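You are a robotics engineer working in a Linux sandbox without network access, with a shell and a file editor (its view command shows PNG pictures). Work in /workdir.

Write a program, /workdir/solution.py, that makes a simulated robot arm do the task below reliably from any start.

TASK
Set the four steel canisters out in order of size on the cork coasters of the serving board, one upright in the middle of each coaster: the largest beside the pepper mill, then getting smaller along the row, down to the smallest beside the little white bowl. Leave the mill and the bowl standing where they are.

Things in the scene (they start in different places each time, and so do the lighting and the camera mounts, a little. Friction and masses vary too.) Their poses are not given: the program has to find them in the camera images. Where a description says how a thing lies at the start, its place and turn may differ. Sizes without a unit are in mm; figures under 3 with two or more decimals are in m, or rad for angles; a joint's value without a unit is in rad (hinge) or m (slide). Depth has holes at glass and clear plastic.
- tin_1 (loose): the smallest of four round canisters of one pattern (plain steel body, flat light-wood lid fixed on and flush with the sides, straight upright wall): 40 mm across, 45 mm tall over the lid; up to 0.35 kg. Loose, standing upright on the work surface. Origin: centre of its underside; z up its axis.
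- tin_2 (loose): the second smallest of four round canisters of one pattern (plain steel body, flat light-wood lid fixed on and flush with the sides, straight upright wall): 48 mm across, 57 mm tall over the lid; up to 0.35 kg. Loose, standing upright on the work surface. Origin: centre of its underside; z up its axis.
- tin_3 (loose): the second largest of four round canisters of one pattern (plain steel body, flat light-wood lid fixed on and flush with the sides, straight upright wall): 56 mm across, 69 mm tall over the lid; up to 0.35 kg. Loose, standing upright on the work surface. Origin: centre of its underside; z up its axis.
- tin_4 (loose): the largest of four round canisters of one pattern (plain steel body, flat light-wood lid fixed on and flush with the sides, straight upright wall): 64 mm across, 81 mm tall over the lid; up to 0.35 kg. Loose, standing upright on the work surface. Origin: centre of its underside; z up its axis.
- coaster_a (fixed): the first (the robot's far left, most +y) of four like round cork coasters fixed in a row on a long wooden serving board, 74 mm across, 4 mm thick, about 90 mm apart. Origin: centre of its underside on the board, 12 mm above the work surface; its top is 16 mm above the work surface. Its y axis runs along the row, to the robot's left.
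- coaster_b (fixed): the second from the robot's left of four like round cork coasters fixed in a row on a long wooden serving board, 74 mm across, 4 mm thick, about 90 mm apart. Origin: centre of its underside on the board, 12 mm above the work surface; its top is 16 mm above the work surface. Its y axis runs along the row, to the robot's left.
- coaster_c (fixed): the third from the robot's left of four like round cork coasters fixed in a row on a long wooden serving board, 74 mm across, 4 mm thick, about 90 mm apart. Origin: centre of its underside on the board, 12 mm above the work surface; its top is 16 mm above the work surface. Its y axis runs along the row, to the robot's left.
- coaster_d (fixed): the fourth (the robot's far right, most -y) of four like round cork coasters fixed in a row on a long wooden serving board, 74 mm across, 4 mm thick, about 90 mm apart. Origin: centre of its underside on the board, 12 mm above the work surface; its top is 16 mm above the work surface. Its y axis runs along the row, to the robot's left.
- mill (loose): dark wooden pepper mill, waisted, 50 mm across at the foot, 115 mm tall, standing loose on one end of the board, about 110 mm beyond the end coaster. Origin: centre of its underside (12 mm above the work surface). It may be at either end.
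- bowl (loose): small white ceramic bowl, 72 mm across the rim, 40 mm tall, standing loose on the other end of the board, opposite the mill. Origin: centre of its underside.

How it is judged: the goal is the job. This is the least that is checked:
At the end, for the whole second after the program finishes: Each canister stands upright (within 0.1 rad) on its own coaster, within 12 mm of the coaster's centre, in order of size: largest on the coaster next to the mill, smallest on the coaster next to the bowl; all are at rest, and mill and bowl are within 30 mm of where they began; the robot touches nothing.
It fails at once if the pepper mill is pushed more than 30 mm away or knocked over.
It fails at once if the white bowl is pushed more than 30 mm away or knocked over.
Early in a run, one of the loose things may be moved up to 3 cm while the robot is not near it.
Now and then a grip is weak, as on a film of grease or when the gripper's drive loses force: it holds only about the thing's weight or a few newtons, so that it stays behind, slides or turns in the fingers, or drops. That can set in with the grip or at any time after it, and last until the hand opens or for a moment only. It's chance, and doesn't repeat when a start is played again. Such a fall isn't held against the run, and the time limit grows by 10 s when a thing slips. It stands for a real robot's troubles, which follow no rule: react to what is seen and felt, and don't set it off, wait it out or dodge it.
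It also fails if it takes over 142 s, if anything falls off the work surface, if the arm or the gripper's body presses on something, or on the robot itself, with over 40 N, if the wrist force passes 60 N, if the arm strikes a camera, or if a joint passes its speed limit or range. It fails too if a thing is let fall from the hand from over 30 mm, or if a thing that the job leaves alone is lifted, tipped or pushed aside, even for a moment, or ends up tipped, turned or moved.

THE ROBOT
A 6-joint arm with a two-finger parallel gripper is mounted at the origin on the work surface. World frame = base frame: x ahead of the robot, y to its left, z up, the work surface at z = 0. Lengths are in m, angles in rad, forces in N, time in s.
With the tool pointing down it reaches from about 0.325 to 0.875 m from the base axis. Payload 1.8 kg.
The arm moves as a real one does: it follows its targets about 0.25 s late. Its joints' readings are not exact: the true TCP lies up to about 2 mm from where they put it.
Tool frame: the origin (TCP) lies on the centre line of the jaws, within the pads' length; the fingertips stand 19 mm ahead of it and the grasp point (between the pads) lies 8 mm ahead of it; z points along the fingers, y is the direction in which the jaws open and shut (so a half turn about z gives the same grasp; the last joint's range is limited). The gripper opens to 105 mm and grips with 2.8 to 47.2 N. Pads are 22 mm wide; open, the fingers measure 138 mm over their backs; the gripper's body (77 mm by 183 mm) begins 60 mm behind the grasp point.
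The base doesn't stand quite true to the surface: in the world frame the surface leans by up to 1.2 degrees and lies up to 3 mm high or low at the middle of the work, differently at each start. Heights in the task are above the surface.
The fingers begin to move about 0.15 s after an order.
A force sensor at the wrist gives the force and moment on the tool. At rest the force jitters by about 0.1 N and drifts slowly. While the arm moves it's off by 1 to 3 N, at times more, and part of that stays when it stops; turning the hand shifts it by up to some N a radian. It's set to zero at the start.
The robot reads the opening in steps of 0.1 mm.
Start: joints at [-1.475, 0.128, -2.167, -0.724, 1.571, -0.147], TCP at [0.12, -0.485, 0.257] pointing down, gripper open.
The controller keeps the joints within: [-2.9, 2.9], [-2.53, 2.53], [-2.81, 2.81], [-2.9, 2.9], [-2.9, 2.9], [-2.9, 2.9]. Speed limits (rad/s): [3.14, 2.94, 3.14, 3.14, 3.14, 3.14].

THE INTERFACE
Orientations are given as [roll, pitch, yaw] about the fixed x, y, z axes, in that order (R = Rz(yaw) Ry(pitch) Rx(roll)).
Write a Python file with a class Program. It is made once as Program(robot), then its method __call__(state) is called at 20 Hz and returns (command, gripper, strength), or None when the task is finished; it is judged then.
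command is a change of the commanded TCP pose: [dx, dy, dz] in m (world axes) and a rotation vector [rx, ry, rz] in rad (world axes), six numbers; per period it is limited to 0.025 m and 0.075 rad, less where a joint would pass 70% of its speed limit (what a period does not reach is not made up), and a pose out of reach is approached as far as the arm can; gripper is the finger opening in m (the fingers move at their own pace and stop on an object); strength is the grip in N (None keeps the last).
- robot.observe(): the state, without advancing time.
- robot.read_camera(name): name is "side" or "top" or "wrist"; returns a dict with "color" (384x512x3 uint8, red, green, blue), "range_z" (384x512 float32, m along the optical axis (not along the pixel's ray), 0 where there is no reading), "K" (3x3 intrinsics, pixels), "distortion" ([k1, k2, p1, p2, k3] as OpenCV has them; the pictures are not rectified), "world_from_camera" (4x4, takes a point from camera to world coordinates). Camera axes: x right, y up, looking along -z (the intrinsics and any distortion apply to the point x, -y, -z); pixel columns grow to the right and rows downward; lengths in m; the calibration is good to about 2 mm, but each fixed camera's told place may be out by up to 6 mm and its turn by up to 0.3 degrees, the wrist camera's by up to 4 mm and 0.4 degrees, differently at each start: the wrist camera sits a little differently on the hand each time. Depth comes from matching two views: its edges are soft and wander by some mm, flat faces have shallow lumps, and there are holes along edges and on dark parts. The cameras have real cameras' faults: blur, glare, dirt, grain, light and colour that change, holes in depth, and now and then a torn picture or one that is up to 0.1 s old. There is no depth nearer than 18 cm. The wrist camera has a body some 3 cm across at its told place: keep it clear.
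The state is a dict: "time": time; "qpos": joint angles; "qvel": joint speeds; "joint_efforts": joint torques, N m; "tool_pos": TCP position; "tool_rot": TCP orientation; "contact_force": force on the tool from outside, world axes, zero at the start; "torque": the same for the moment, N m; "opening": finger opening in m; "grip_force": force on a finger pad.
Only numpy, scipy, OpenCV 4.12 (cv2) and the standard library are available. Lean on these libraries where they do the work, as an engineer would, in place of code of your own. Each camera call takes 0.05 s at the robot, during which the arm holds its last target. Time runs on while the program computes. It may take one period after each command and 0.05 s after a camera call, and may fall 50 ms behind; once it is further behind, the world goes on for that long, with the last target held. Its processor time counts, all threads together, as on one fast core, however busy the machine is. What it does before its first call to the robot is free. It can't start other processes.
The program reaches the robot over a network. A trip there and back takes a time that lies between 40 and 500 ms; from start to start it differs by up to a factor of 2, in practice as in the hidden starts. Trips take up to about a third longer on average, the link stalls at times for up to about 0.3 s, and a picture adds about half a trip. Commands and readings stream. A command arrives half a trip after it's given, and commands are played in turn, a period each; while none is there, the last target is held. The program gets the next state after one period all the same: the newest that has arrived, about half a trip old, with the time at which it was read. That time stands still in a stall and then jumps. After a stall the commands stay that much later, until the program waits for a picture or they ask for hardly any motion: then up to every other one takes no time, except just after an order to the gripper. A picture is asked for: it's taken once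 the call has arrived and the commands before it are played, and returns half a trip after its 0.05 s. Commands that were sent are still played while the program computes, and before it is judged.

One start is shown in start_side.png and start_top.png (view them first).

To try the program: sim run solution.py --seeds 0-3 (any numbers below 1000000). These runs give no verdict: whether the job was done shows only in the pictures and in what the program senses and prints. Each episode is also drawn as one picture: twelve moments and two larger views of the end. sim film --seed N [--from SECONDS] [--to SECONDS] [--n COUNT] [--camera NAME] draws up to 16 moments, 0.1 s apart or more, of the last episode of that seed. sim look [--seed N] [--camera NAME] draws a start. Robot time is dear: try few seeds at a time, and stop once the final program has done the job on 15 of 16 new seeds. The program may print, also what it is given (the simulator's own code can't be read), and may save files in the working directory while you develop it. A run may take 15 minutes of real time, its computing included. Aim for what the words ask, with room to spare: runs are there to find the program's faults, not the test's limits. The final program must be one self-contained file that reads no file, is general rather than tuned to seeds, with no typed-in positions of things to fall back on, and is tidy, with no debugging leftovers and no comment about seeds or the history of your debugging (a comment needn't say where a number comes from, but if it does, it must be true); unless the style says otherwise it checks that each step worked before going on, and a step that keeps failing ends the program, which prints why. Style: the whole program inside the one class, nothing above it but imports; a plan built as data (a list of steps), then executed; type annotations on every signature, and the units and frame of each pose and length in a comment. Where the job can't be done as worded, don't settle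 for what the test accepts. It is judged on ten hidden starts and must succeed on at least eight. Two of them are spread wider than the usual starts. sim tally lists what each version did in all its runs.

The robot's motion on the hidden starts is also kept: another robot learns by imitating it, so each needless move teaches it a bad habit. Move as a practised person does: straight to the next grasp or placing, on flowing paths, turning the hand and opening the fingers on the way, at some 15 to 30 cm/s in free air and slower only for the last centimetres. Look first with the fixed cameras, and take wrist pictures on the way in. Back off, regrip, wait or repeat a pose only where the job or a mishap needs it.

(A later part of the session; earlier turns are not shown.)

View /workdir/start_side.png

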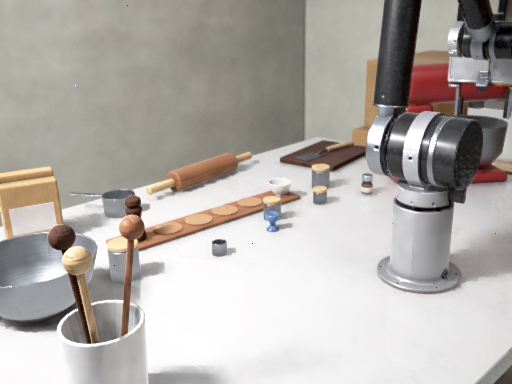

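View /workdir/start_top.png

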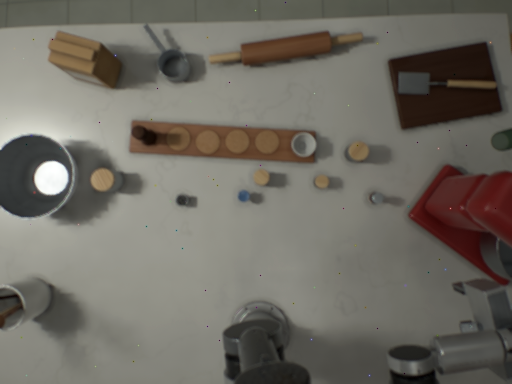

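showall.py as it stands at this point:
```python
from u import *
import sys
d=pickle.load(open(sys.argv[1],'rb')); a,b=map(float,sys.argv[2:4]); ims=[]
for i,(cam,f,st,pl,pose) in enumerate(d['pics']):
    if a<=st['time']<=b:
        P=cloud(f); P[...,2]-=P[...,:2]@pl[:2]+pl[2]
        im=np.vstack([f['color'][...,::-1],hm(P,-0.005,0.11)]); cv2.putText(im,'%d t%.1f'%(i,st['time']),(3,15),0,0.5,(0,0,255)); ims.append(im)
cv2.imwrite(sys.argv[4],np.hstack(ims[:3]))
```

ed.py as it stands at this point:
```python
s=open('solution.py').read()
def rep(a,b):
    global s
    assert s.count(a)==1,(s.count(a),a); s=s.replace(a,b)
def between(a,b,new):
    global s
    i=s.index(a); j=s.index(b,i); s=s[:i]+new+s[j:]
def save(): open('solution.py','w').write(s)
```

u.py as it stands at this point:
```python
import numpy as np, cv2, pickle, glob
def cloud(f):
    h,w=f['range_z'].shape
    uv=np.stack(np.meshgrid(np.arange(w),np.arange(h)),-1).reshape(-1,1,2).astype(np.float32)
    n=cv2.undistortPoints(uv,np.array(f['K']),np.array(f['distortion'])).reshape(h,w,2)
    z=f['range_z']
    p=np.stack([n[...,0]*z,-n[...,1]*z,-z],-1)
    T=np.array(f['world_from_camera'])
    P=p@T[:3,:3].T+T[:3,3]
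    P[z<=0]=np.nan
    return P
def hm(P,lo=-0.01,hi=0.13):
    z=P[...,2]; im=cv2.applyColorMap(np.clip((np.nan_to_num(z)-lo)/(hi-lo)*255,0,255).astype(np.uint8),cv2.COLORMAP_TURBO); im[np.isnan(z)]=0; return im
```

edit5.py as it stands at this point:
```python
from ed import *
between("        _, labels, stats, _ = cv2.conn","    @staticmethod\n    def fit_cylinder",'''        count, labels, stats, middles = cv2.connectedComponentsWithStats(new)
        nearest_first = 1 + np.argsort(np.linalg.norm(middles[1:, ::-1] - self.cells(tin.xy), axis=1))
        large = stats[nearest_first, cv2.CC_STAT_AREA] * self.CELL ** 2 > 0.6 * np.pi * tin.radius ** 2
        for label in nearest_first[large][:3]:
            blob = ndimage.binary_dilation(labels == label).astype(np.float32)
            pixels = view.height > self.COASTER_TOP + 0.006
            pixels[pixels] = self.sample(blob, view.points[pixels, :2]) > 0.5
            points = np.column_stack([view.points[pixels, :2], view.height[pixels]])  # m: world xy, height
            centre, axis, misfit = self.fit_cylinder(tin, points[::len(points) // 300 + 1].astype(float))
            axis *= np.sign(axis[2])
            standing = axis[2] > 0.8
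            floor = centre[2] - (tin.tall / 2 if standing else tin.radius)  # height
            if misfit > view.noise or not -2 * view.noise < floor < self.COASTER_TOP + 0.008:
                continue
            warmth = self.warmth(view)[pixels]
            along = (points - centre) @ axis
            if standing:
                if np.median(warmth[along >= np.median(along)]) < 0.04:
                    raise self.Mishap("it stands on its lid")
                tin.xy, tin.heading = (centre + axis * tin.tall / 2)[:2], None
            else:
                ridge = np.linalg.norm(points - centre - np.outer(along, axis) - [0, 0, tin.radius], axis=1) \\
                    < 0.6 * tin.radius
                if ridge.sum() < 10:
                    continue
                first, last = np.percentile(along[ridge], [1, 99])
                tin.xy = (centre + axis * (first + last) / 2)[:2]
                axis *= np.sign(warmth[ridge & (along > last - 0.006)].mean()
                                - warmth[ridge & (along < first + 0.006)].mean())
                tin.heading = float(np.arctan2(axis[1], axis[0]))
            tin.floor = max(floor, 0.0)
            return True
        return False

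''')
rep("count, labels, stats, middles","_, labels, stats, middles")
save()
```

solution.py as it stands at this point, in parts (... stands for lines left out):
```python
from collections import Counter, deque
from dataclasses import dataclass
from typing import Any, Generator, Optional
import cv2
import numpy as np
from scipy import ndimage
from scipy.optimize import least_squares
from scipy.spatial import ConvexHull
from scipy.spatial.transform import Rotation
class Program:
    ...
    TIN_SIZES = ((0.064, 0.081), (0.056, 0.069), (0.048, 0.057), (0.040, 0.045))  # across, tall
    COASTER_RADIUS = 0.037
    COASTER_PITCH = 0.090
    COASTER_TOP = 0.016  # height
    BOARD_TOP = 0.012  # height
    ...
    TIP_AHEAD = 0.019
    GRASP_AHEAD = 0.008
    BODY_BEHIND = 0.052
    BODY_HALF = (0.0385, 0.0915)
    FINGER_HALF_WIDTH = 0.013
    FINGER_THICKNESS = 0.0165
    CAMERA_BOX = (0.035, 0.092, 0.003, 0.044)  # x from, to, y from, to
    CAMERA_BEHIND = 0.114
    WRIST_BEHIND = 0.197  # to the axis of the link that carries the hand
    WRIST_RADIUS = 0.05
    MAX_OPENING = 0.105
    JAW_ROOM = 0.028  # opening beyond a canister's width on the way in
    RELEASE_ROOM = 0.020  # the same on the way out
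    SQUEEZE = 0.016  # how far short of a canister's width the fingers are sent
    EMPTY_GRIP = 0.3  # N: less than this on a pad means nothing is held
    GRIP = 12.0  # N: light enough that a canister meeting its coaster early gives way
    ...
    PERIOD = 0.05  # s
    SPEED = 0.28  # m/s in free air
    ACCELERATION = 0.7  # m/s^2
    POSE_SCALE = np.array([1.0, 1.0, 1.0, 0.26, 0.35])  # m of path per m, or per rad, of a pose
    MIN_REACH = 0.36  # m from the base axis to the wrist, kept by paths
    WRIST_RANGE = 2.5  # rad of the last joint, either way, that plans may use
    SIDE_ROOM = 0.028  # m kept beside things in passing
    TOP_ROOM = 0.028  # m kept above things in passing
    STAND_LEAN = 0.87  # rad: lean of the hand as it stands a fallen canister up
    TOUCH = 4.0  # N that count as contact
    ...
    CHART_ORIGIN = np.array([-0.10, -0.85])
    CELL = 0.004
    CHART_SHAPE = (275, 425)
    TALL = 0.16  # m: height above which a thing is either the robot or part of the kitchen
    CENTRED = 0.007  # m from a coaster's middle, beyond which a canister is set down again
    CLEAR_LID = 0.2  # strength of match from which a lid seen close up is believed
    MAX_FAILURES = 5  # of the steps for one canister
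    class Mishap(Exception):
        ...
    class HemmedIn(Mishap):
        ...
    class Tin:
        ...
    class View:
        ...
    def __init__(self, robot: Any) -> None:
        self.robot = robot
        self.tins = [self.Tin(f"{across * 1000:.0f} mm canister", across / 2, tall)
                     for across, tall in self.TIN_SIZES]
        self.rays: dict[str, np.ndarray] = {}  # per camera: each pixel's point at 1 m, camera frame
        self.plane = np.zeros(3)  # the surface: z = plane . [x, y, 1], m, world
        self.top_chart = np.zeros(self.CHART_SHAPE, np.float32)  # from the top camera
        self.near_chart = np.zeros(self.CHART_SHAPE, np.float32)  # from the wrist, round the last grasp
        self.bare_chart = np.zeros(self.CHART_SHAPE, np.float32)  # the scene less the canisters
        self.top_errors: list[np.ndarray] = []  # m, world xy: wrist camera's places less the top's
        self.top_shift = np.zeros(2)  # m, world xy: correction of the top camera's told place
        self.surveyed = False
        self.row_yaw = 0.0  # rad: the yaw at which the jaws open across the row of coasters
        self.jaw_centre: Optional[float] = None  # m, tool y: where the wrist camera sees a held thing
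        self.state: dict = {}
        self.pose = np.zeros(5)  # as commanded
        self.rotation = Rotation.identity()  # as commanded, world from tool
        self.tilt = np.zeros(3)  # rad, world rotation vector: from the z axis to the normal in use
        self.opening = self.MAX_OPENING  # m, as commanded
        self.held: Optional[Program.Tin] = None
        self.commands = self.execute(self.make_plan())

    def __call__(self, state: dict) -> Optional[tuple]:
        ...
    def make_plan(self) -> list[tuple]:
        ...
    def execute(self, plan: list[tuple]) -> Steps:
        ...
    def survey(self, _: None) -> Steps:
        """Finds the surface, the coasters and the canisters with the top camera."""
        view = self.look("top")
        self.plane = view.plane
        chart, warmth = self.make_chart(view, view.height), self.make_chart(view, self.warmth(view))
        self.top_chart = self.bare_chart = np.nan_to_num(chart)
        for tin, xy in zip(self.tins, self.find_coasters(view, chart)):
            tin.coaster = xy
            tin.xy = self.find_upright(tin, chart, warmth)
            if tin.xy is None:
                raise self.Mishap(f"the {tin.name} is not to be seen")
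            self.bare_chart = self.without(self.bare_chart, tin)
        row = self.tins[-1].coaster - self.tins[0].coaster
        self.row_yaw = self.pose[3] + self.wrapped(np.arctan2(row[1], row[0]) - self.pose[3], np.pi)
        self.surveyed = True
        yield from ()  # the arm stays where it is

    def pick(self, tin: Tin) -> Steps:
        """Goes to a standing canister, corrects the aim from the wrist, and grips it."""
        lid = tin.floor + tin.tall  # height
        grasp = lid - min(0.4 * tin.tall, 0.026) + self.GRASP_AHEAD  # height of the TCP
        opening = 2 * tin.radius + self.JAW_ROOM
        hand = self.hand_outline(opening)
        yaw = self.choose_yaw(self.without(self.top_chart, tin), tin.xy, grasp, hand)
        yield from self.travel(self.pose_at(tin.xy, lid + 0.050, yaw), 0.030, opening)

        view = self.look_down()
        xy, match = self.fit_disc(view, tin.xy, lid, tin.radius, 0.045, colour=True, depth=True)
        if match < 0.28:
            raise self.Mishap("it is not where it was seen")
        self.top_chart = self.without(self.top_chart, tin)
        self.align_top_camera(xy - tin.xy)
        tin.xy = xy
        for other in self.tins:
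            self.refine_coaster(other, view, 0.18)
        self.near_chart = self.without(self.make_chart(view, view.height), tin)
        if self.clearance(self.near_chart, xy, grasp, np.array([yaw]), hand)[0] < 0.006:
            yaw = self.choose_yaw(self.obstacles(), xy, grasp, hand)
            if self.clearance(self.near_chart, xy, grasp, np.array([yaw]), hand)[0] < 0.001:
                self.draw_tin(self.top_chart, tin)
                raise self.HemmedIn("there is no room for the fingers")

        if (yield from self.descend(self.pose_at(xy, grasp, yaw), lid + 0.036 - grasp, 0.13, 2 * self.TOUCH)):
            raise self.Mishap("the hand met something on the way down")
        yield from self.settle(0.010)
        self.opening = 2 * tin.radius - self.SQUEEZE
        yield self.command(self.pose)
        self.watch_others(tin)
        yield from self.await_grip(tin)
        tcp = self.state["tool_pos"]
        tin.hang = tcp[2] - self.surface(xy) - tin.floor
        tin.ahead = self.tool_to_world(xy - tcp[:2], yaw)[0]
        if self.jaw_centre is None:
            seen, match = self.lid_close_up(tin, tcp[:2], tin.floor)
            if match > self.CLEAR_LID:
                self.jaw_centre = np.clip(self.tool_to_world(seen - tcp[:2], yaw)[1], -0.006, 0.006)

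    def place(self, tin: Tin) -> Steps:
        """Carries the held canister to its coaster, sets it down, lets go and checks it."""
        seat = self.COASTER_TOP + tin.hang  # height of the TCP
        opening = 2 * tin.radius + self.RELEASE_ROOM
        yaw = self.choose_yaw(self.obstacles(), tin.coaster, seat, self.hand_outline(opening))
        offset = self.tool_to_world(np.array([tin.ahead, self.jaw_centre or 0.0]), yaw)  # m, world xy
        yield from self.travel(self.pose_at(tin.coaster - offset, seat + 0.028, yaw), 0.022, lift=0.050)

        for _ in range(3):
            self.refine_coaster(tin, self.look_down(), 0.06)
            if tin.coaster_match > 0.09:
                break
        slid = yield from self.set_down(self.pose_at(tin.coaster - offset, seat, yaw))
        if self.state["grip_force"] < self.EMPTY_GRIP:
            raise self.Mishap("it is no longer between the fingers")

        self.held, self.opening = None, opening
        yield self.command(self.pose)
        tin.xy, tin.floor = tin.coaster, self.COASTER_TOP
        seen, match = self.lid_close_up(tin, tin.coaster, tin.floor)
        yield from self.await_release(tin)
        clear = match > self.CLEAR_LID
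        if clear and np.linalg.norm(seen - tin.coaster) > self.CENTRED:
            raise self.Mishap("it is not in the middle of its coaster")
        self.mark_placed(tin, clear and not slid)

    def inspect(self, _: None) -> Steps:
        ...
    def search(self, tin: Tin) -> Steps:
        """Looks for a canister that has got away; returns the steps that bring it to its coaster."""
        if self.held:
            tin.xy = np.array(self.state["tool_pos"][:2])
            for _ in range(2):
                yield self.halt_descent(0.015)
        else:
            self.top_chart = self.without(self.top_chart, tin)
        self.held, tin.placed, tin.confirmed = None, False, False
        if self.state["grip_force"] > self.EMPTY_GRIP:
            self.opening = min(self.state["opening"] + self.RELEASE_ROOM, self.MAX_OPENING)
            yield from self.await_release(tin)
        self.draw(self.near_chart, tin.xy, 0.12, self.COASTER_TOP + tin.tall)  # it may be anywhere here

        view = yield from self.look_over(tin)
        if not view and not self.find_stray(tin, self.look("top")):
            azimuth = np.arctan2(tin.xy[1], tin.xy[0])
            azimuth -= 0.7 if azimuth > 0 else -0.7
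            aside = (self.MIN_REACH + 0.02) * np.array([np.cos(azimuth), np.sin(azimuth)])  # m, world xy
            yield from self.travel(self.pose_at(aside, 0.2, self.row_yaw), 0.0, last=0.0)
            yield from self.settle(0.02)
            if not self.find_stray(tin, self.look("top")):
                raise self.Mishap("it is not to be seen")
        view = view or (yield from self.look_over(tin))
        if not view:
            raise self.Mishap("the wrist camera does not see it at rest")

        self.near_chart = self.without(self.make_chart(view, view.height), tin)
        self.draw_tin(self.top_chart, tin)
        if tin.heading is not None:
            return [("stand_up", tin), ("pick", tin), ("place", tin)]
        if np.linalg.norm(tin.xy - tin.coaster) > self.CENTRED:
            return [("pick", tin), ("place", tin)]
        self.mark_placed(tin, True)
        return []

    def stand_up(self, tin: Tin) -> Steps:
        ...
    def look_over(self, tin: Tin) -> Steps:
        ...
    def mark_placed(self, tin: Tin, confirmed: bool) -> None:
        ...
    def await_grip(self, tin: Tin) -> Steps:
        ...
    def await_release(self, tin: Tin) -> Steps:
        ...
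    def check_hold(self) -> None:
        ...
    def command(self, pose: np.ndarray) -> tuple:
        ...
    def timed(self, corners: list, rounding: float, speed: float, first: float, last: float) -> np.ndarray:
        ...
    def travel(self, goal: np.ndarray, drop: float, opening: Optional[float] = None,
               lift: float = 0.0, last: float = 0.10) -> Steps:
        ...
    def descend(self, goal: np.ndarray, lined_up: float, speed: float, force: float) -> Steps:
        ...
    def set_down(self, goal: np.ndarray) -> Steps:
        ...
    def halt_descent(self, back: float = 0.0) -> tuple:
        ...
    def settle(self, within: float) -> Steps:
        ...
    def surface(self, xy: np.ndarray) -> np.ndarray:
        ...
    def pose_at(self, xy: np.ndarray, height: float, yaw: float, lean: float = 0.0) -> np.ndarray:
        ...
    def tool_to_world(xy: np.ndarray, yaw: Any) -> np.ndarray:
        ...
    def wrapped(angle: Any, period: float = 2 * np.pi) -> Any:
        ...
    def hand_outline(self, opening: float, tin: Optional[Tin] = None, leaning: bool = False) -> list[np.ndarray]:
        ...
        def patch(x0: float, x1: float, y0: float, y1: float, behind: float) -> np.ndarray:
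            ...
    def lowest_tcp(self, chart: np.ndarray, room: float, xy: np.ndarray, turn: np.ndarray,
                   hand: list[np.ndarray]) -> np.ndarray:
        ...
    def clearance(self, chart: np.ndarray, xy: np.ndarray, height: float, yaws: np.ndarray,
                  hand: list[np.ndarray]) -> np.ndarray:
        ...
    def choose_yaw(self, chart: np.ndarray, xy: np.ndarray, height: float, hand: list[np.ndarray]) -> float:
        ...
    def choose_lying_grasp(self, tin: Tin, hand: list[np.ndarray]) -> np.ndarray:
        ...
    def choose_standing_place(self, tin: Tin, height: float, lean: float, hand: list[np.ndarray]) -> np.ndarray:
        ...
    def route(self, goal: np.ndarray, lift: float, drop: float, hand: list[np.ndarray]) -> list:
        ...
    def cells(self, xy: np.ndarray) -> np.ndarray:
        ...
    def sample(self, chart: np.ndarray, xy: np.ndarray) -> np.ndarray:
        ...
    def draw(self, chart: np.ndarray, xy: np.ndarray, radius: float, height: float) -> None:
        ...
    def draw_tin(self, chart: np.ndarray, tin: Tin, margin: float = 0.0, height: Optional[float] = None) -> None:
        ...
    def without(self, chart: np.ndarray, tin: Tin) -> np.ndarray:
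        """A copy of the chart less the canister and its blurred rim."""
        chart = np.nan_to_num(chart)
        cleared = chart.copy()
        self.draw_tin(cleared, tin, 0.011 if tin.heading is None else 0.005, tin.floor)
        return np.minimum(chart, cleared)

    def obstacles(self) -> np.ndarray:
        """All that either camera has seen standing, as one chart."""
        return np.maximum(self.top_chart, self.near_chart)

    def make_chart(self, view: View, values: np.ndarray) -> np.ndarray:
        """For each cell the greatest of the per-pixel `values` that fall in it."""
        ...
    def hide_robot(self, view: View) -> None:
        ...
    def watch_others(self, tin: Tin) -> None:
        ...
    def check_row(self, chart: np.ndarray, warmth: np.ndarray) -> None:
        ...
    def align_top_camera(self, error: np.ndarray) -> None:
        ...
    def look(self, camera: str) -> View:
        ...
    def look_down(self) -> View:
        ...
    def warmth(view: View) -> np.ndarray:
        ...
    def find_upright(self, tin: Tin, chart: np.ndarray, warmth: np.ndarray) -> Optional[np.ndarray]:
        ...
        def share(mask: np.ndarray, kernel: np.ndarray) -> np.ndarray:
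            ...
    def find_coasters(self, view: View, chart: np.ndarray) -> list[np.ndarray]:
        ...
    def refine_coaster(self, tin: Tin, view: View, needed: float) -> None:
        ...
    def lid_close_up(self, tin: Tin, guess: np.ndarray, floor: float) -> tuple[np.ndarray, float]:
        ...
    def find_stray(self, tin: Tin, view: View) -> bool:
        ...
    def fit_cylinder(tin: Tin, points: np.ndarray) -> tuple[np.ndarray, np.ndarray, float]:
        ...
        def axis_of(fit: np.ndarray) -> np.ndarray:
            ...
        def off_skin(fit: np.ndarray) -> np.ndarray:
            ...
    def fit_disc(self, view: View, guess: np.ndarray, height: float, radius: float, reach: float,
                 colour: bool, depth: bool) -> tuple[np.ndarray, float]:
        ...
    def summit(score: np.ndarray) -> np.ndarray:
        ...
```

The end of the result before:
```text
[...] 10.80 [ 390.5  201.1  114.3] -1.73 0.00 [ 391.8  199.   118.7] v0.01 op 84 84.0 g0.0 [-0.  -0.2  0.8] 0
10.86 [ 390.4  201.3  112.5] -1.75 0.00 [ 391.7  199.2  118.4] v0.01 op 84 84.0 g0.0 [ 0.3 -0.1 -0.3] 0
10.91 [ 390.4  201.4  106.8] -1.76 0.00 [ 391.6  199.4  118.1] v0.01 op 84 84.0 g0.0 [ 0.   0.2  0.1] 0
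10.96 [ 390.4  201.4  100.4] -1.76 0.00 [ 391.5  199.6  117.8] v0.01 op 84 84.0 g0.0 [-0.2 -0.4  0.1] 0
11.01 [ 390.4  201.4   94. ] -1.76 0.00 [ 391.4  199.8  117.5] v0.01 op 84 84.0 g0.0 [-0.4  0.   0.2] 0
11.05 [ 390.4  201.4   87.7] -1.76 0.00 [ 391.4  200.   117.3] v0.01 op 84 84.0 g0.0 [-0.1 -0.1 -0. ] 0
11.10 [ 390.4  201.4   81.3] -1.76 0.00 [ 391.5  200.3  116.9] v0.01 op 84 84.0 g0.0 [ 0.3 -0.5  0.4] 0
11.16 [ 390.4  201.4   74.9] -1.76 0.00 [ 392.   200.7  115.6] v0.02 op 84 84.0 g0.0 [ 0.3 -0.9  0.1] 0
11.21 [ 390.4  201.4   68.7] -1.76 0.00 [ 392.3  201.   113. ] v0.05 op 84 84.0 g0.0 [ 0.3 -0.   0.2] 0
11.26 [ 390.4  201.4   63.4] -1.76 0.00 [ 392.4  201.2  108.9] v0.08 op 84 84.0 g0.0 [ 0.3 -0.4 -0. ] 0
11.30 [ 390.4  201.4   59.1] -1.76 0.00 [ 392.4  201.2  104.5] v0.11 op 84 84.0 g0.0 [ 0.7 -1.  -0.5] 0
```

```bash
cd /workdir; f=$(ls data/r_* | tail -3 | head -1); python3 showall.py $f 9.9 10.2 a.png
cat > edit9.py <<'E'
from ed import *
rep('''        yield from self.travel(self.pose_at(tin.coaster - offset, seat + 0.028, yaw), 0.022, lift=0.050)
''','''        # With no neighbours yet, coming down a little to one side shows more of an unseen coaster.
        peek = 0.0 if tin.coaster_match or any(other.placed for other in self.tins) else 0.010  # m, tool x
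        hover = self.pose_at(tin.coaster - offset - self.tool_to_world(np.array([peek, 0.0]), yaw), seat + 0.028, yaw)
        yield from self.travel(hover, 0.022, lift=0.050)
''')
save()
E
python3 edit9.py
```

View /workdir/a.png

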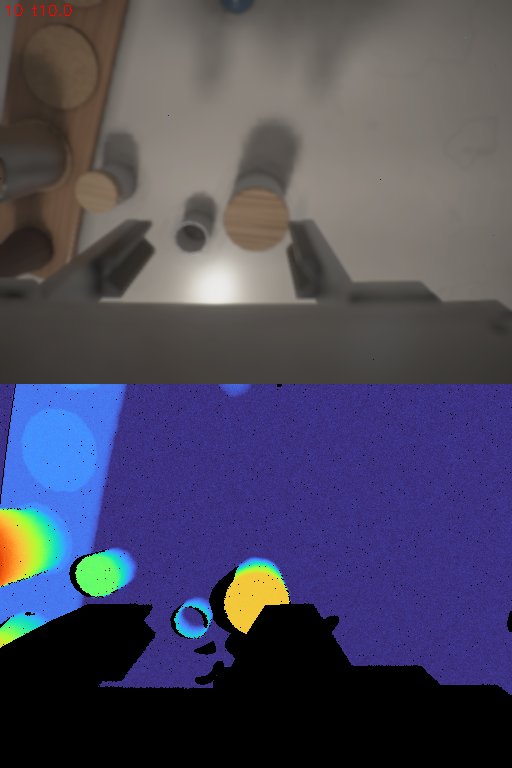

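```bash
cd /workdir; cat > ring.py <<'E'
from u import *
import solution
from scipy import ndimage
np.set_printoptions(precision=0,suppress=True,linewidth=220)
class Rb:
    def read_camera(s,c): return s.f
    def observe(s): return s.st
for n,fn in enumerate(sorted(glob.glob('data/r_*'))):
    try: d=pickle.load(open(fn,'rb'))
    except Exception: continue
    rb=Rb(); rb.f,rb.st=d['pics'][0][1:3]; p=solution.Program(rb); p(rb.st)
    c=p.bare_chart[100:158,100:325]; m=c>0.007
    lab,k=ndimage.label(m,np.ones((3,3))); sz=ndimage.sum(m,lab,range(1,k+1)); mx=ndimage.maximum(c,lab,range(1,k+1))
    print(fn[-9:],'sd %.1f'%(1e3*c[c<0.007].std()),[(int(a),int(b*1e3)) for a,b in zip(sz,mx) if a>1],'specks',int((sz==1).sum()))
    if n in(0,14):
        i=[j for j in range(k) if 8<sz[j] and mx[j]<0.03]
        for j in i[:1]: print((c[ndimage.find_objects(lab)[j]]*1e3))
E
python3 ring.py
```

```text
98747.pkl sd 2.4 [(5, 24), (3, 8), (2, 7), (2, 8), (71, 63), (2, 11), (20, 19), (29, 23), (2, 14), (89, 46), (2, 8), (2, 7), (3, 15)] specks 74
[[-0.  4.  1.  8. 14.]
 [ 1.  2. 14. 14.  8.]
 [-2. 16. 17. 10.  0.]
 [10. 16. 16. 11.  4.]
 [ 4. 18.  0. 10.  4.]
 [ 1. 19. 18. 10.  2.]
 [ 0. 10. 16. 14.  7.]]
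28118.pkl sd 2.4 [(9, 33), (2, 7), (90, 63), (3, 27), (3, 31), (13, 34), (83, 45), (25, 18), (3, 9), (20, 17), (2, 8), (2, 8), (2, 8)] specks 58
81328.pkl sd 2.3 [(2, 14), (4, 25), (7, 24), (9, 18), (2, 7), (58, 18), (88, 45), (94, 61), (2, 7)] specks 45
17360.pkl sd 2.4 [(4, 31), (2, 7), (20, 38), (52, 17), (87, 43), (93, 62), (2, 7), (2, 15)] specks 56
69013.pkl sd 2.3 [(16, 27), (2, 17), (15, 25), (3, 25), (2, 8), (2, 7), (4, 24), (62, 21), (80, 47), (4, 7), (86, 61), (2, 8), (14, 19)] specks 38
89770.pkl sd 2.4 [(4, 31), (2, 7), (20, 38), (52, 17), (87, 43), (93, 62), (2, 7), (2, 15)] specks 56
60635.pkl sd 2.4 [(4, 32), (2, 8), (2, 7), (2, 8), (55, 20), (87, 61), (2, 9), (4, 10), (3, 14), (7, 15), (2, 15), (5, 18), (2, 7), (2, 14), (87, 47), (3, 8)] specks 53
05562.pkl sd 2.4 [(47, 15), (84, 63), (3, 17), (2, 10), (16, 32), (2, 8), (3, 20), (2, 20), (95, 46), (2, 7), (830, 132), (2, 12), (2, 8)] specks 61
50592.pkl sd 2.4 [(11, 36), (2, 8), (7, 22), (2, 7), (2, 7), (7, 19), (2, 8), (2, 9), (98, 45), (3, 12), (2, 7), (23, 17), (32, 18), (2, 7), (78, 62), (2, 7), (2, 10)] specks 68
43428.pkl sd 2.4 [(47, 15), (84, 63), (3, 17), (2, 10), (16, 32), (2, 8), (3, 20), (2, 20), (95, 46), (2, 7), (830, 132), (2, 12), (2, 8)] specks 61
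27787.pkl sd 2.4 [(10, 32), (6, 13), (5, 13), (4, 23), (2, 9), (2, 7), (2, 14), (2, 10), (5, 8), (7, 16), (85, 45), (28, 18), (4, 9), (24, 18), (2, 16), (2, 15), (3, 13), (2, 9), (2, 9), (44, 63)] specks 67
00652.pkl sd 2.4 [(11, 33), (2, 7), (2, 7), (85, 49), (2, 8), (5, 9), (2, 7), (85, 60), (52, 17), (2, 7), (2, 8), (3, 17)] specks 67
17742.pkl sd 2.3 [(41, 20), (17, 29), (2, 7), (2, 10), (2, 7), (14, 35), (96, 47), (68, 61), (5, 15), (10, 22)] specks 65
49017.pkl sd 2.4 [(23, 28), (87, 47), (2, 9), (51, 17), (2, 8), (2, 7), (2, 11), (77, 60), (2, 7), (2, 7), (3, 15)] specks 59
[[ 9.  7.  2.  2.  5.  1.]
 [ 0. 20. 14.  9.  4.  3.]
 [ 0.  0. 23. 16.  0.  3.]
 [ 0.  0.  0.  0. 11.  0.]
 [ 0.  0.  0.  0. 16.  0.]
 [ 0.  0.  0.  0. 22. 12.]
 [ 0.  0.  0.  0.  0. 17.]
 [ 0.  0.  0.  0. 28.  0.]
 [ 0.  0.  0.  0. 29. 21.]
 [ 0.  0.  0.  0.  0. 26.]
 [ 0.  0.  0.  0.  0. 12.]
 [ 0.  0.  0.  0. 27.  0.]
 [ 0.  0.  0.  0.  0.  8.]
 [ 0.  0.  0.  0. 17.  6.]
 [ 0.  0.  0. 22.  8.  5.]
 [ 0.  0.  0. 11.  4.  1.]]
00354.pkl sd 2.3 [(2, 7), (82, 45), (2, 7), (55, 21), (3, 36), (14, 36), (2, 9), (2, 7), (80, 62), (19, 34), (2, 8)] specks 39
03615.pkl sd 2.3 [(19, 37), (3, 14), (2, 8), (2, 7), (75, 62), (62, 18), (86, 48), (2, 7), (3, 17), (9, 37)] specks 48
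85193.pkl sd 2.4 [(11, 33), (2, 8), (88, 46), (4, 13), (2, 7), (50, 21), (2, 7), (2, 9), (2, 7), (92, 61), (5, 32), (2, 15)] specks 59
02757.pkl sd 2.4 [(2, 7), (4, 28), (2, 8), (2, 14), (2, 9), (5, 10), (2, 12), (58, 21), (2, 10), (91, 45), (2, 7), (75, 61), (2, 16)] specks 46
```

```bash
cd /workdir; cat > ring2.py <<'E'
from u import *
import solution
np.set_printoptions(precision=2,suppress=True,linewidth=220)
class Rb:
    def read_camera(s,c): return s.f
    def observe(s): return s.st
fs=sorted(glob.glob('data/r_*')); d=pickle.load(open(fs[-3],'rb')); _,f,st,pl,_=d['pics'][10]; P=cloud(f); h=(P[...,2]-P[...,:2]@pl[:2]-pl[2])[212:256,172:213]; print(np.nanpercentile(h,[80,90,97,99.5])*1e3)
seen=set()
for fn in fs+sorted(glob.glob('data/p0*')):
    try: d=pickle.load(open(fn,'rb'))
    except Exception: continue
    rb=Rb(); rb.f,rb.st=(d['top'][0],d['st']) if 'top' in d else d['pics'][0][1:3]; p=solution.Program(rb); p(rb.st)
    key=tuple((p.tins[0].xy*50).round())
    if key in seen: continue
    seen.add(key); cam=rb.f['world_from_camera'][:3,3]; out=[]
    for mode in range(3):
        ch=p.top_chart.copy(); row=[]
        for t in p.tins:
            ch=p.without(ch,t)
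            sh=ch.copy(); p.draw(sh,t.xy+(t.xy-cam[:2])*t.tall/(cam[2]-t.tall),t.radius+0.006,0.0)
            c=ch if mode<2 else sh
            if mode: c=np.where(c>0.011,np.maximum(c,np.minimum(1.7*c,0.034)),c)
            g=t.tall-min(0.4*t.tall,0.026)+0.008; hand=p.hand_outline(2*t.radius+0.028); p.pose[3]=p.row_yaw
            y=p.choose_yaw(c,t.xy,g,hand); row.append('%5.2f(%2.0f)'%(y-p.row_yaw,min(99,1e3*p.clearance(c,t.xy,g,np.array([y]),hand)[0]))); ch=sh
        out.append(' '.join(row))
    print(' | '.join(out))
E
python3 ring2.py
```

```text
[23.12 27.08 29.06 30.4 ]
 0.00(55)  0.00(45)  0.00(65)  0.00(29) |  0.00(55)  0.00(41)  0.00(39)  0.00(29) |  0.00(55)  0.00(41)  0.00(58)  0.00(65)
 0.00(63)  0.00(61)  0.00(38)  0.00(41) |  0.00(63)  0.00(61)  0.00(38)  0.00(41) |  0.00(63)  0.00(61)  0.00(38)  0.00(41)
 0.09(28)  0.00(22)  0.00(76)  2.18(14) |  0.09(28) -0.09(21)  0.00(72)  2.18(14) |  0.09(28)  0.35(26)  0.00(72)  0.96(26)
 0.00(38)  0.00(51)  0.00(40)  0.00(26) |  0.00(38) -0.17(27)  0.00(36)  0.00(26) |  0.00(38)  0.00(27)  0.00(36)  0.00(26)
 0.00(99)  0.00(25)  0.00(28)  0.00(35) |  0.00(99) -0.17(25) -0.26(26)  0.00(35) |  0.00(99)  0.00(25)  0.00(27)  0.00(35)
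 0.00(84)  0.70(26)  0.00(50) -0.17(27) |  0.00(84)  1.05(24)  0.00(33) -0.17(27) |  0.00(84)  1.05(24)  0.00(48)  0.00(57)
-0.35(31)  0.00(99)  0.00(28)  0.00(26) | -0.35(31)  0.00(25)  0.00(27)  0.00(26) | -0.35(31)  0.00(43)  0.00(27)  0.00(61)
-0.70(27)  0.00(99)  0.00(40)  0.26(24) | -0.70(27)  0.00(32)  0.17(26)  0.26(24) | -0.70(27)  0.00(32)  0.00(40)  0.00(80)
 0.00(76)  0.00(66)  0.00(34) -0.26(27) |  0.00(76)  0.00(32)  0.00(31) -0.26(27) |  0.00(76)  0.00(60)  0.00(31) -0.26(27)
 0.00(44)  0.00(75) -0.17(25)  0.87(26) |  0.00(44)  0.00(47) -0.26(23)  0.87(26) |  0.00(44)  0.00(62)  0.00(86)  0.87(26)
 0.00(99)  0.00(28)  0.00(47) -0.96(22) |  0.00(99)  0.00(23)  0.35(17) -0.96(22) |  0.00(99)  0.00(23)  0.00(47) -0.96(22)
 0.00(26)  0.00(30)  0.35(26) -0.17(29) |  0.00(26)  0.79(27)  0.26(22) -0.17(29) |  0.00(26)  0.79(27)  0.00(67) -0.17(29)
 0.00(56)  0.00(44)  0.00(41)  1.66(24) |  0.00(56) -0.09(28)  0.00(33)  1.66(24) |  0.00(56) -0.09(28)  0.00(33)  1.66(24)
 0.00(99) -0.35(20) -0.17(26)  0.00(17) |  0.00(99)  0.44( 8) -0.17(26)  0.00(17) |  0.00(99) -0.70(24) -0.17(26)  0.26(27)
 0.00(46)  0.00(38)  0.00(34)  0.09(19) |  0.00(46)  0.00(38)  0.00(30)  0.09(19) |  0.00(46)  0.00(38)  0.00(33)  0.00(67)
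 0.00(99)  0.00(44)  0.00(37)  1.22(26) |  0.00(99)  0.00(40)  0.00(27)  1.22(26) |  0.00(99)  0.00(40)  0.00(37)  1.22(26)
-0.70(28)  0.00(99)  0.00(35) -0.52(26) | -0.70(28)  0.00(71) -0.17(27) -0.52(26) | -0.70(28)  0.00(71)  0.00(35) -0.52(26)
 0.09(30)  0.00(57)  0.35(23)  0.44(25) |  0.09(30)  0.44(22)  0.87(25)  0.44(25) |  0.09(30)  0.00(54)  0.87(25)  0.44(25)
```

```bash
cd /workdir; cat > edit10.py <<'E'
from ed import *
import ed
rep('''        yaw = self.choose_yaw(self.without(self.top_chart, tin), tin.xy, grasp, hand)
''','''        others = self.top_chart_without(tin)
        around = others if tin.floor > 0.005 else self.heightened(others)
        yaw = self.choose_yaw(around, tin.xy, grasp, hand)
''')
rep('''        self.top_chart = self.without(self.top_chart, tin)
        self.align_top_camera''','''        self.top_chart = others
        self.align_top_camera''')
rep("yaw = self.choose_yaw(self.obstacles(), xy, grasp, hand)","yaw = self.choose_yaw(np.maximum(around, self.near_chart), xy, grasp, hand)")
ed.s=ed.s.replace("self.without(self.top_chart, tin)","self.top_chart_without(tin)")
rep('''    def obstacles(self)''','''    def top_chart_without(self, tin: Tin) -> np.ndarray:
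        """The top chart less the canister, and less the smear of depth on its side away from the camera."""
        chart = self.without(self.top_chart, tin)
        if tin.heading is None:
            cleared = chart.copy()
            behind = (tin.xy - self.top_camera[:2]) * tin.tall / (self.top_camera[2] - tin.tall)  # m, world xy
            self.draw(cleared, tin.xy + behind, tin.radius + 0.006, tin.floor)
            chart = np.minimum(chart, cleared)
        return chart

    @staticmethod
    def heightened(chart: np.ndarray) -> np.ndarray:
        """The chart with low things raised, since from the top a thin wall reads about half its height."""
        return np.where(chart > 0.011, np.maximum(chart, np.minimum(1.9 * chart, 0.034)), chart)

    def obstacles(self)''')
rep('''        self.plane = view.plane
''','''        self.plane, self.top_camera = view.plane, view.frame["world_from_camera"][:3, 3]
''')
rep('''        self.top_errors:''','''        self.top_camera = np.zeros(3)  # m, world
        self.top_errors:''')
rep('''                ridge = np.linalg.norm(points - centre - np.outer(along, axis) - [0, 0, tin.radius], axis=1) \\
                    < 0.6 * tin.radius
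''','''                from_axis = points - centre - np.outer(along, axis)
                ridge = np.linalg.norm(from_axis - [0, 0, tin.radius], axis=1) < 0.6 * tin.radius
''')
save()
E
python3 edit10.py; awk 'length>120{print FILENAME": "FNR": "length}' solution.py; grep -n "top_chart_without" solution.py; sim run solution.py --seeds 100-107 2>&1 | tee final1.log
```

```text
solution.py: 1001: 122
193:        others = self.top_chart_without(tin)
278:            self.top_chart = self.top_chart_without(tin)
319:        self.top_chart = self.top_chart_without(tin)
597:        others = np.maximum(self.top_chart_without(tin), self.near_chart)
690:    def top_chart_without(self, tin: Tin) -> np.ndarray:
seed 100: ran (29.25 s, 0.38 s of it while the program computed)
  peaks (forces smoothed over 0.04 s; joint_speed as a share of its limit): {'wrist_N': 6.9, 'joint_speed': 0.28}
  printed:
    7.4 s: 64 mm canister placed
    13.2 s: 56 mm canister placed
    20.2 s: 48 mm canister placed
    26.6 s: 40 mm canister placed
    27.9 s: all four canisters stand on their coasters.
seed 101: ran (26.77 s, 0.27 s of it while the program computed)
  peaks (forces smoothed over 0.04 s; joint_speed as a share of its limit): {'wrist_N': 6.23, 'joint_speed': 0.29}
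  printed:
    7.5 s: 64 mm canister placed
    13.0 s: 56 mm canister placed
    18.6 s: 48 mm canister placed
    24.2 s: 40 mm canister placed
    25.5 s: all four canisters stand on their coasters.
seed 102: ran (30.38 s, 0.28 s of it while the program computed)
  peaks (forces smoothed over 0.04 s; joint_speed as a share of its limit): {'wrist_N': 6.56, 'joint_speed': 0.34}
  printed:
    9.3 s: 64 mm canister placed
    16.6 s: 56 mm canister placed
    21.7 s: 48 mm canister placed
    27.8 s: 40 mm canister placed
    29.1 s: all four canisters stand on their coasters.
seed 103: ran (28.09 s, 0.38 s of it while the program computed)
  peaks (forces smoothed over 0.04 s; joint_speed as a share of its limit): {'wrist_N': 7.82, 'joint_speed': 0.33}
  printed:
    7.6 s: 64 mm canister placed
    13.5 s: 56 mm canister placed
    19.4 s: 48 mm canister placed
    25.5 s: 40 mm canister placed
    26.8 s: all four canisters stand on their coasters.
seed 104: ran (30.21 s, 0.43 s of it while the program computed)
  peaks (forces smoothed over 0.04 s; joint_speed as a share of its limit): {'wrist_N': 7.53, 'joint_speed': 0.27}
  printed:
    7.3 s: 64 mm canister placed
    13.6 s: 56 mm canister placed
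    20.1 s: 48 mm canister placed
    27.6 s: 40 mm canister placed
    28.9 s: all four canisters stand on their coasters.
seed 105: ran (31.47 s, 0.48 s of it while the program computed)
  peaks (forces smoothed over 0.04 s; joint_speed as a share of its limit): {'wrist_N': 7.45, 'joint_speed': 0.3}
  printed:
    9.0 s: 64 mm canister placed
    15.4 s: 56 mm canister placed
    21.8 s: 48 mm canister placed
    28.7 s: 40 mm canister placed
    30.1 s: all four canisters stand on their coasters.
seed 106: ran (29.49 s, 0.42 s of it while the program computed)
  peaks (forces smoothed over 0.04 s; joint_speed as a share of its limit): {'wrist_N': 6.2, 'joint_speed': 0.27}
  printed:
    7.3 s: 64 mm canister placed
    14.9 s: 56 mm canister placed
    20.9 s: 48 mm canister placed
    26.7 s: 40 mm canister placed
    28.2 s: all four canisters stand on their coasters.
seed 107: ran (27.83 s, 0.38 s of it while the program computed)
  peaks (forces smoothed over 0.04 s; joint_speed as a share of its limit): {'wrist_N': 6.92, 'joint_speed': 0.28}
  printed:
    8.2 s: 64 mm canister placed
    13.5 s: 56 mm canister placed
    19.8 s: 48 mm canister placed
    25.1 s: 40 mm canister placed
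    26.5 s: all four canisters stand on their coasters.
seed 100 drawn, picture: /workdir/pics/film_41_100.png
seed 101 drawn, picture: /workdir/pics/film_41_101.png
seed 102 drawn, picture: /workdir/pics/film_41_102.png
seed 103 drawn, picture: /workdir/pics/film_41_103.png
seed 104 drawn, picture: /workdir/pics/film_41_104.png
seed 105 drawn, picture: /workdir/pics/film_41_105.png
seed 106 drawn, picture: /workdir/pics/film_41_106.png
seed 107 drawn, picture: /workdir/pics/film_41_107.png
8 run
```

```bash
cd /workdir; cat > mont.py <<'E'
import cv2,numpy as np,glob,sys
ims=[]
for s in range(int(sys.argv[1]),int(sys.argv[2])+1):
    im=cv2.imread(sorted(glob.glob('pics/film_*_%d.png'%s))[-1]); a=cv2.resize(im[675:1035,:600],(400,240)); b=cv2.resize(im[790:970,740:1080],(453,240),interpolation=cv2.INTER_CUBIC)
    x=np.hstack([a,b]); cv2.putText(x,str(s),(5,40),0,0.8,(0,0,255),2); ims.append(x)
cv2.imwrite('a.png',np.vstack([np.hstack(ims[i:i+2]) for i in range(0,len(ims),2)]))
E
python3 mont.py 100 107; wc -l solution.py; grep -o "def [a-z_]*" solution.py | sort | uniq -d; sed -n 880,1030p solution.py
```

View /workdir/a.png

```text
1009 solution.py
        if tin.placed:
            return
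        xy, match = self.fit_disc(view, tin.coaster, self.COASTER_TOP, self.COASTER_RADIUS,
                                  0.010 if tin.coaster_match else 0.020, colour=False, depth=True)
        if match > max(needed, 0.55 * tin.coaster_match):
            if not tin.coaster_match:
                self.align_top_camera(xy - tin.coaster)
            tin.coaster, tin.coaster_match = xy, match

    def lid_close_up(self, tin: Tin, guess: np.ndarray, floor: float) -> tuple[np.ndarray, float]:
        """World xy (m) of the lid between the fingers, near `guess`, and the strength of its match.

        It is too near for depth; its outline includes the lid's side, so is sought a little lower.
        """
        return self.fit_disc(self.look("wrist"), guess, floor + tin.tall - 0.003, tin.radius, 0.015,
                             colour=True, depth=False)

    def find_stray(self, tin: Tin, view: View) -> bool:
        """Looks for the canister, in any attitude, in what is new to the scene; notes its pose."""
        known = self.bare_chart.copy()
        for other in self.tins:
            if other is not tin:
                self.draw_tin(known, other)
        new = self.make_chart(view, view.height) > cv2.dilate(known, np.ones((3, 3), np.uint8)) + 0.016
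        new = cv2.morphologyEx(new.astype(np.uint8), cv2.MORPH_OPEN, np.ones((2, 2), np.uint8))
        _, labels, stats, middles = cv2.connectedComponentsWithStats(new)
        nearest_first = 1 + np.argsort(np.linalg.norm(middles[1:, ::-1] - self.cells(tin.xy), axis=1))
        large = stats[nearest_first, cv2.CC_STAT_AREA] * self.CELL ** 2 > 0.6 * np.pi * tin.radius ** 2
        for label in nearest_first[large][:3]:
            blob = ndimage.binary_dilation(labels == label).astype(np.float32)
            pixels = view.height > self.COASTER_TOP + 0.006
            pixels[pixels] = self.sample(blob, view.points[pixels, :2]) > 0.5
            points = np.column_stack([view.points[pixels, :2], view.height[pixels]])  # m: world xy, height
            centre, axis, misfit = self.fit_cylinder(tin, points[::len(points) // 300 + 1].astype(float))
            axis *= np.sign(axis[2])
            standing = axis[2] > 0.8
            floor = centre[2] - (tin.tall / 2 if standing else tin.radius)  # height
            if misfit > view.noise or not -2 * view.noise < floor < self.COASTER_TOP + 0.008:
                continue
            warmth = self.warmth(view)[pixels]
            along = (points - centre) @ axis
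            if standing:
                if np.median(warmth[along >= np.median(along)]) < 0.04:
                    raise self.Mishap("it stands on its lid")
                tin.xy, tin.heading = (centre + axis * tin.tall / 2)[:2], None
            else:
                from_axis = points - centre - np.outer(along, axis)
                ridge = np.linalg.norm(from_axis - [0, 0, tin.radius], axis=1) < 0.6 * tin.radius
                if ridge.sum() < 10:
                    continue
                first, last = np.percentile(along[ridge], [1, 99])
                tin.xy = (centre + axis * (first + last) / 2)[:2]
                axis *= np.sign(warmth[ridge & (along > last - 0.006)].mean()
                                - warmth[ridge & (along < first + 0.006)].mean())
                tin.heading = float(np.arctan2(axis[1], axis[0]))
            tin.floor = max(floor, 0.0)
            return True
        return False

    @staticmethod
    def fit_cylinder(tin: Tin, points: np.ndarray) -> tuple[np.ndarray, np.ndarray, float]:
        """Centre, axis and typical misfit of the canister through `points` (m: world xy, height)."""
        def axis_of(fit: np.ndarray) -> np.ndarray:
            return np.array([np.cos(fit[3]) * np.cos(fit[4]), np.sin(fit[3]) * np.cos(fit[4]), np.sin(fit[4])])

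        def off_skin(fit: np.ndarray) -> np.ndarray:
            offsets = points - fit[:3]
            along = offsets @ axis_of(fit)
            across = np.sqrt(np.abs((offsets ** 2).sum(axis=1) - along ** 2))
            return np.maximum(np.abs(along) - tin.tall / 2, across - tin.radius)

        top = np.percentile(points[:, 2], 90)
        middle = points[points[:, 2] > top - 0.012, :2].mean(axis=0)
        starts = [np.r_[middle, top - tin.tall / 2, heading, 1.5] for heading in (0.0, np.pi / 2)]
        starts += [np.r_[middle, top - tin.radius, heading, 0.0] for heading in np.arange(4) * np.pi / 4]
        fits = [least_squares(off_skin, start, loss="cauchy", f_scale=0.002, x_scale=[0.03] * 3 + [1, 1], max_nfev=25)
                for start in starts]
        best = fits[int(np.argmin([fit.cost for fit in fits]))]
        return best.x[:3], axis_of(best.x), float(np.percentile(np.abs(best.fun), 65))

    def fit_disc(self, view: View, guess: np.ndarray, height: float, radius: float, reach: float,
                 colour: bool, depth: bool) -> tuple[np.ndarray, float]:
        """Finds a level disc of `radius` at `height` within `reach` of world xy `guess` (m).

        The picture is redrawn as seen from straight above, at 1 mm a pixel, and its edges in colour,
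        in depth or in both are matched with a ring. Returns world xy (m) and the match's strength.
        """
        pixel = 0.001
        half = round((radius + 0.005) / pixel)
        size = 2 * (half + round(reach / pixel)) + 1
        corner = guess - size // 2 * pixel
        camera = view.frame["world_from_camera"]
        world_from_patch = np.array([[pixel, 0, corner[0]], [0, pixel, corner[1]],
                                     [*view.plane[:2] * pixel, view.plane @ np.r_[corner, 1] + height]])
        world_from_patch[:, 2] -= camera[:3, 3]
        ray_from_patch = np.diag([1, -1, -1]) @ camera[:3, :3].T @ world_from_patch
        maps = cv2.initUndistortRectifyMap(np.array(view.frame["K"]), np.array(view.frame["distortion"]),
                                           np.linalg.inv(ray_from_patch), np.eye(3), (size, size), cv2.CV_32FC1)
        y, x = np.mgrid[-half:half + 1, -half:half + 1] * pixel
        angle = np.arctan2(y, x)
        ring = np.exp(-0.5 * ((np.hypot(x, y) - radius) / 0.0012) ** 2)
        edges, template = [], []
        if colour:
            red, green, blue = cv2.split(np.log(cv2.remap(view.frame["color"], *maps, cv2.INTER_LINEAR,
                                                          borderMode=cv2.BORDER_REPLICATE) + np.float32(8)))
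            shades = cv2.GaussianBlur(np.dstack([3 * (red - blue), 3 * (red - green), 0.75 * green]), (0, 0), 1)
            gy, gx = np.gradient(shades, axis=(0, 1))
            soften = ((gx * gx + gy * gy).sum(axis=2) + 1e-4) ** -0.75
            edges += [(gx * gx - gy * gy).sum(axis=2) * soften, (2 * gx * gy).sum(axis=2) * soften]
            template += [np.cos(2 * angle), np.sin(2 * angle)]
        if depth:
            step = 0.005 if height < 0.02 else 0.012  # m of the drop at the rim that is looked at
            above = cv2.remap(view.height, *maps, cv2.INTER_NEAREST, borderValue=np.nan) - np.float32(height)
            seen = above < 0.007
            weight = cv2.GaussianBlur(seen.astype(np.float32), (0, 0), 1.8)
            relief = cv2.GaussianBlur(np.where(seen, np.clip(above, -step, 0.002), 0) / (step + 0.002), (0, 0), 1.8)
            gy, gx = np.gradient(relief / np.maximum(weight, 1e-3))
            soften = (weight > 0.3) / np.sqrt(np.hypot(gx, gy) + 0.02)
            edges += [gx * soften, gy * soften]
            template += [-np.cos(angle), -np.sin(angle)]
        match = cv2.matchTemplate(np.dstack(edges).astype(np.float32),
                                  (np.dstack(template) * (ring / ring.sum())[..., None]).astype(np.float32), cv2.TM_CCORR)
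        return corner + (self.summit(match)[::-1] + half) * pixel, float(match.max())

    @staticmethod
    def summit(score: np.ndarray) -> np.ndarray:
        """Fractional (row, column) of the highest peak of a score image."""
        labels, _ = ndimage.label(score >= score.max() - 0.1 * abs(score.max()))
        peak = labels == labels.flat[np.argmax(score)]
        return np.array(ndimage.center_of_mass(np.where(peak, score - score[peak].min() + 1e-6, 0)))
```

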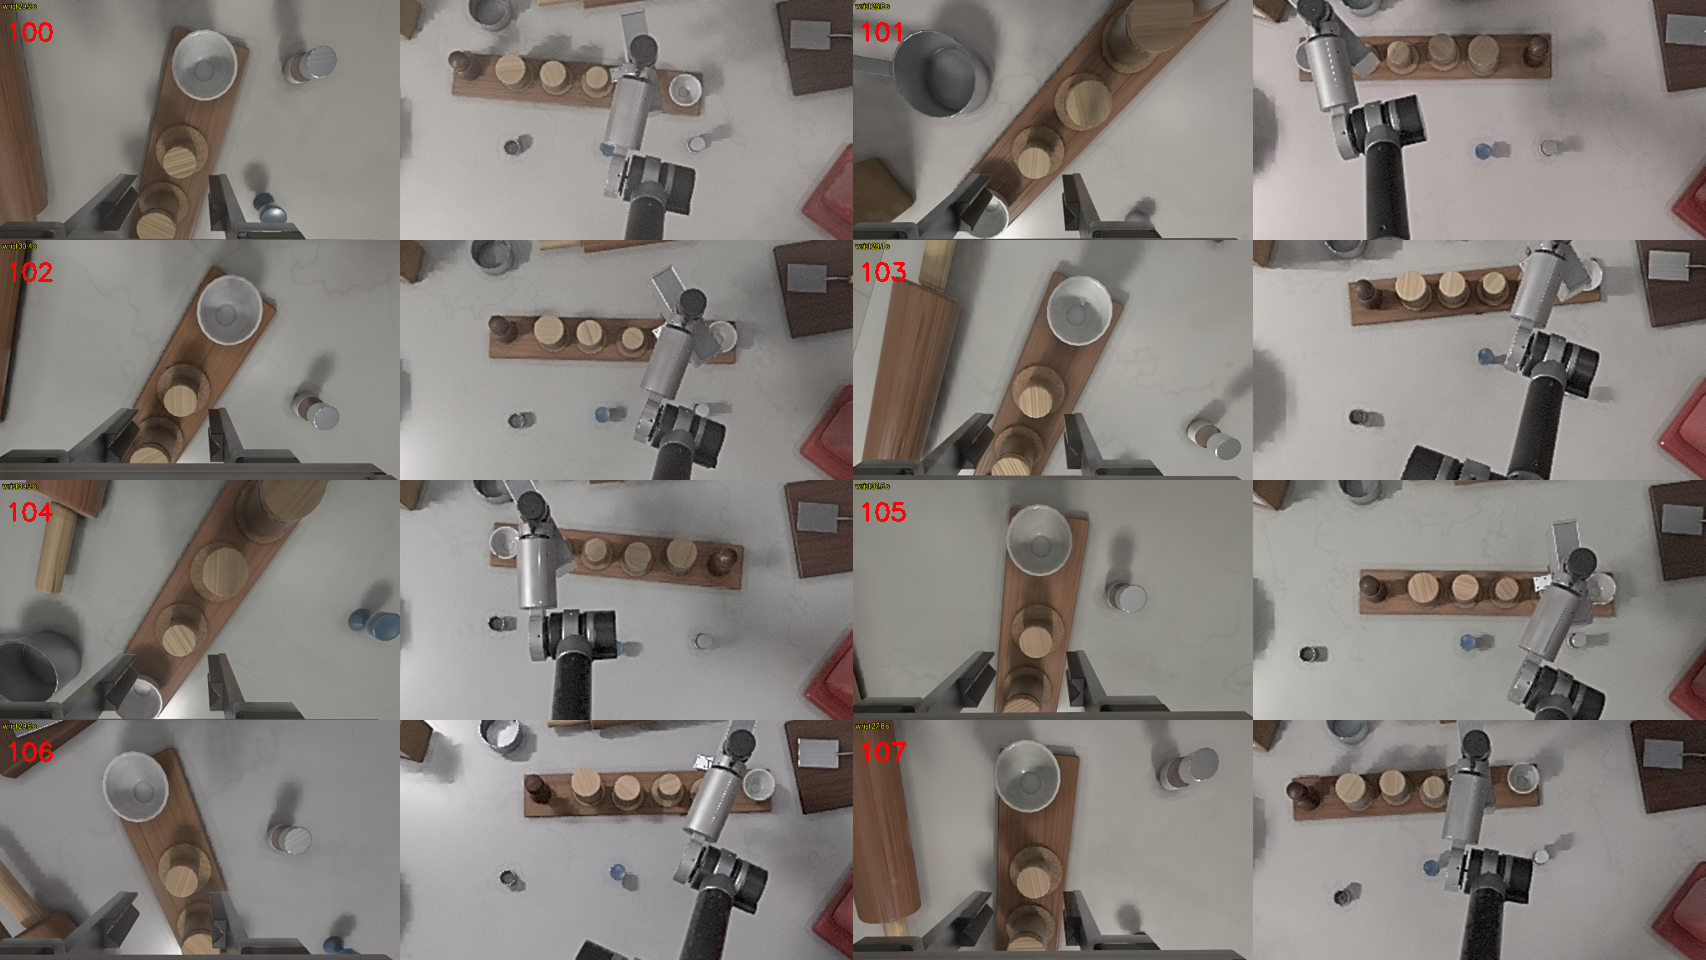

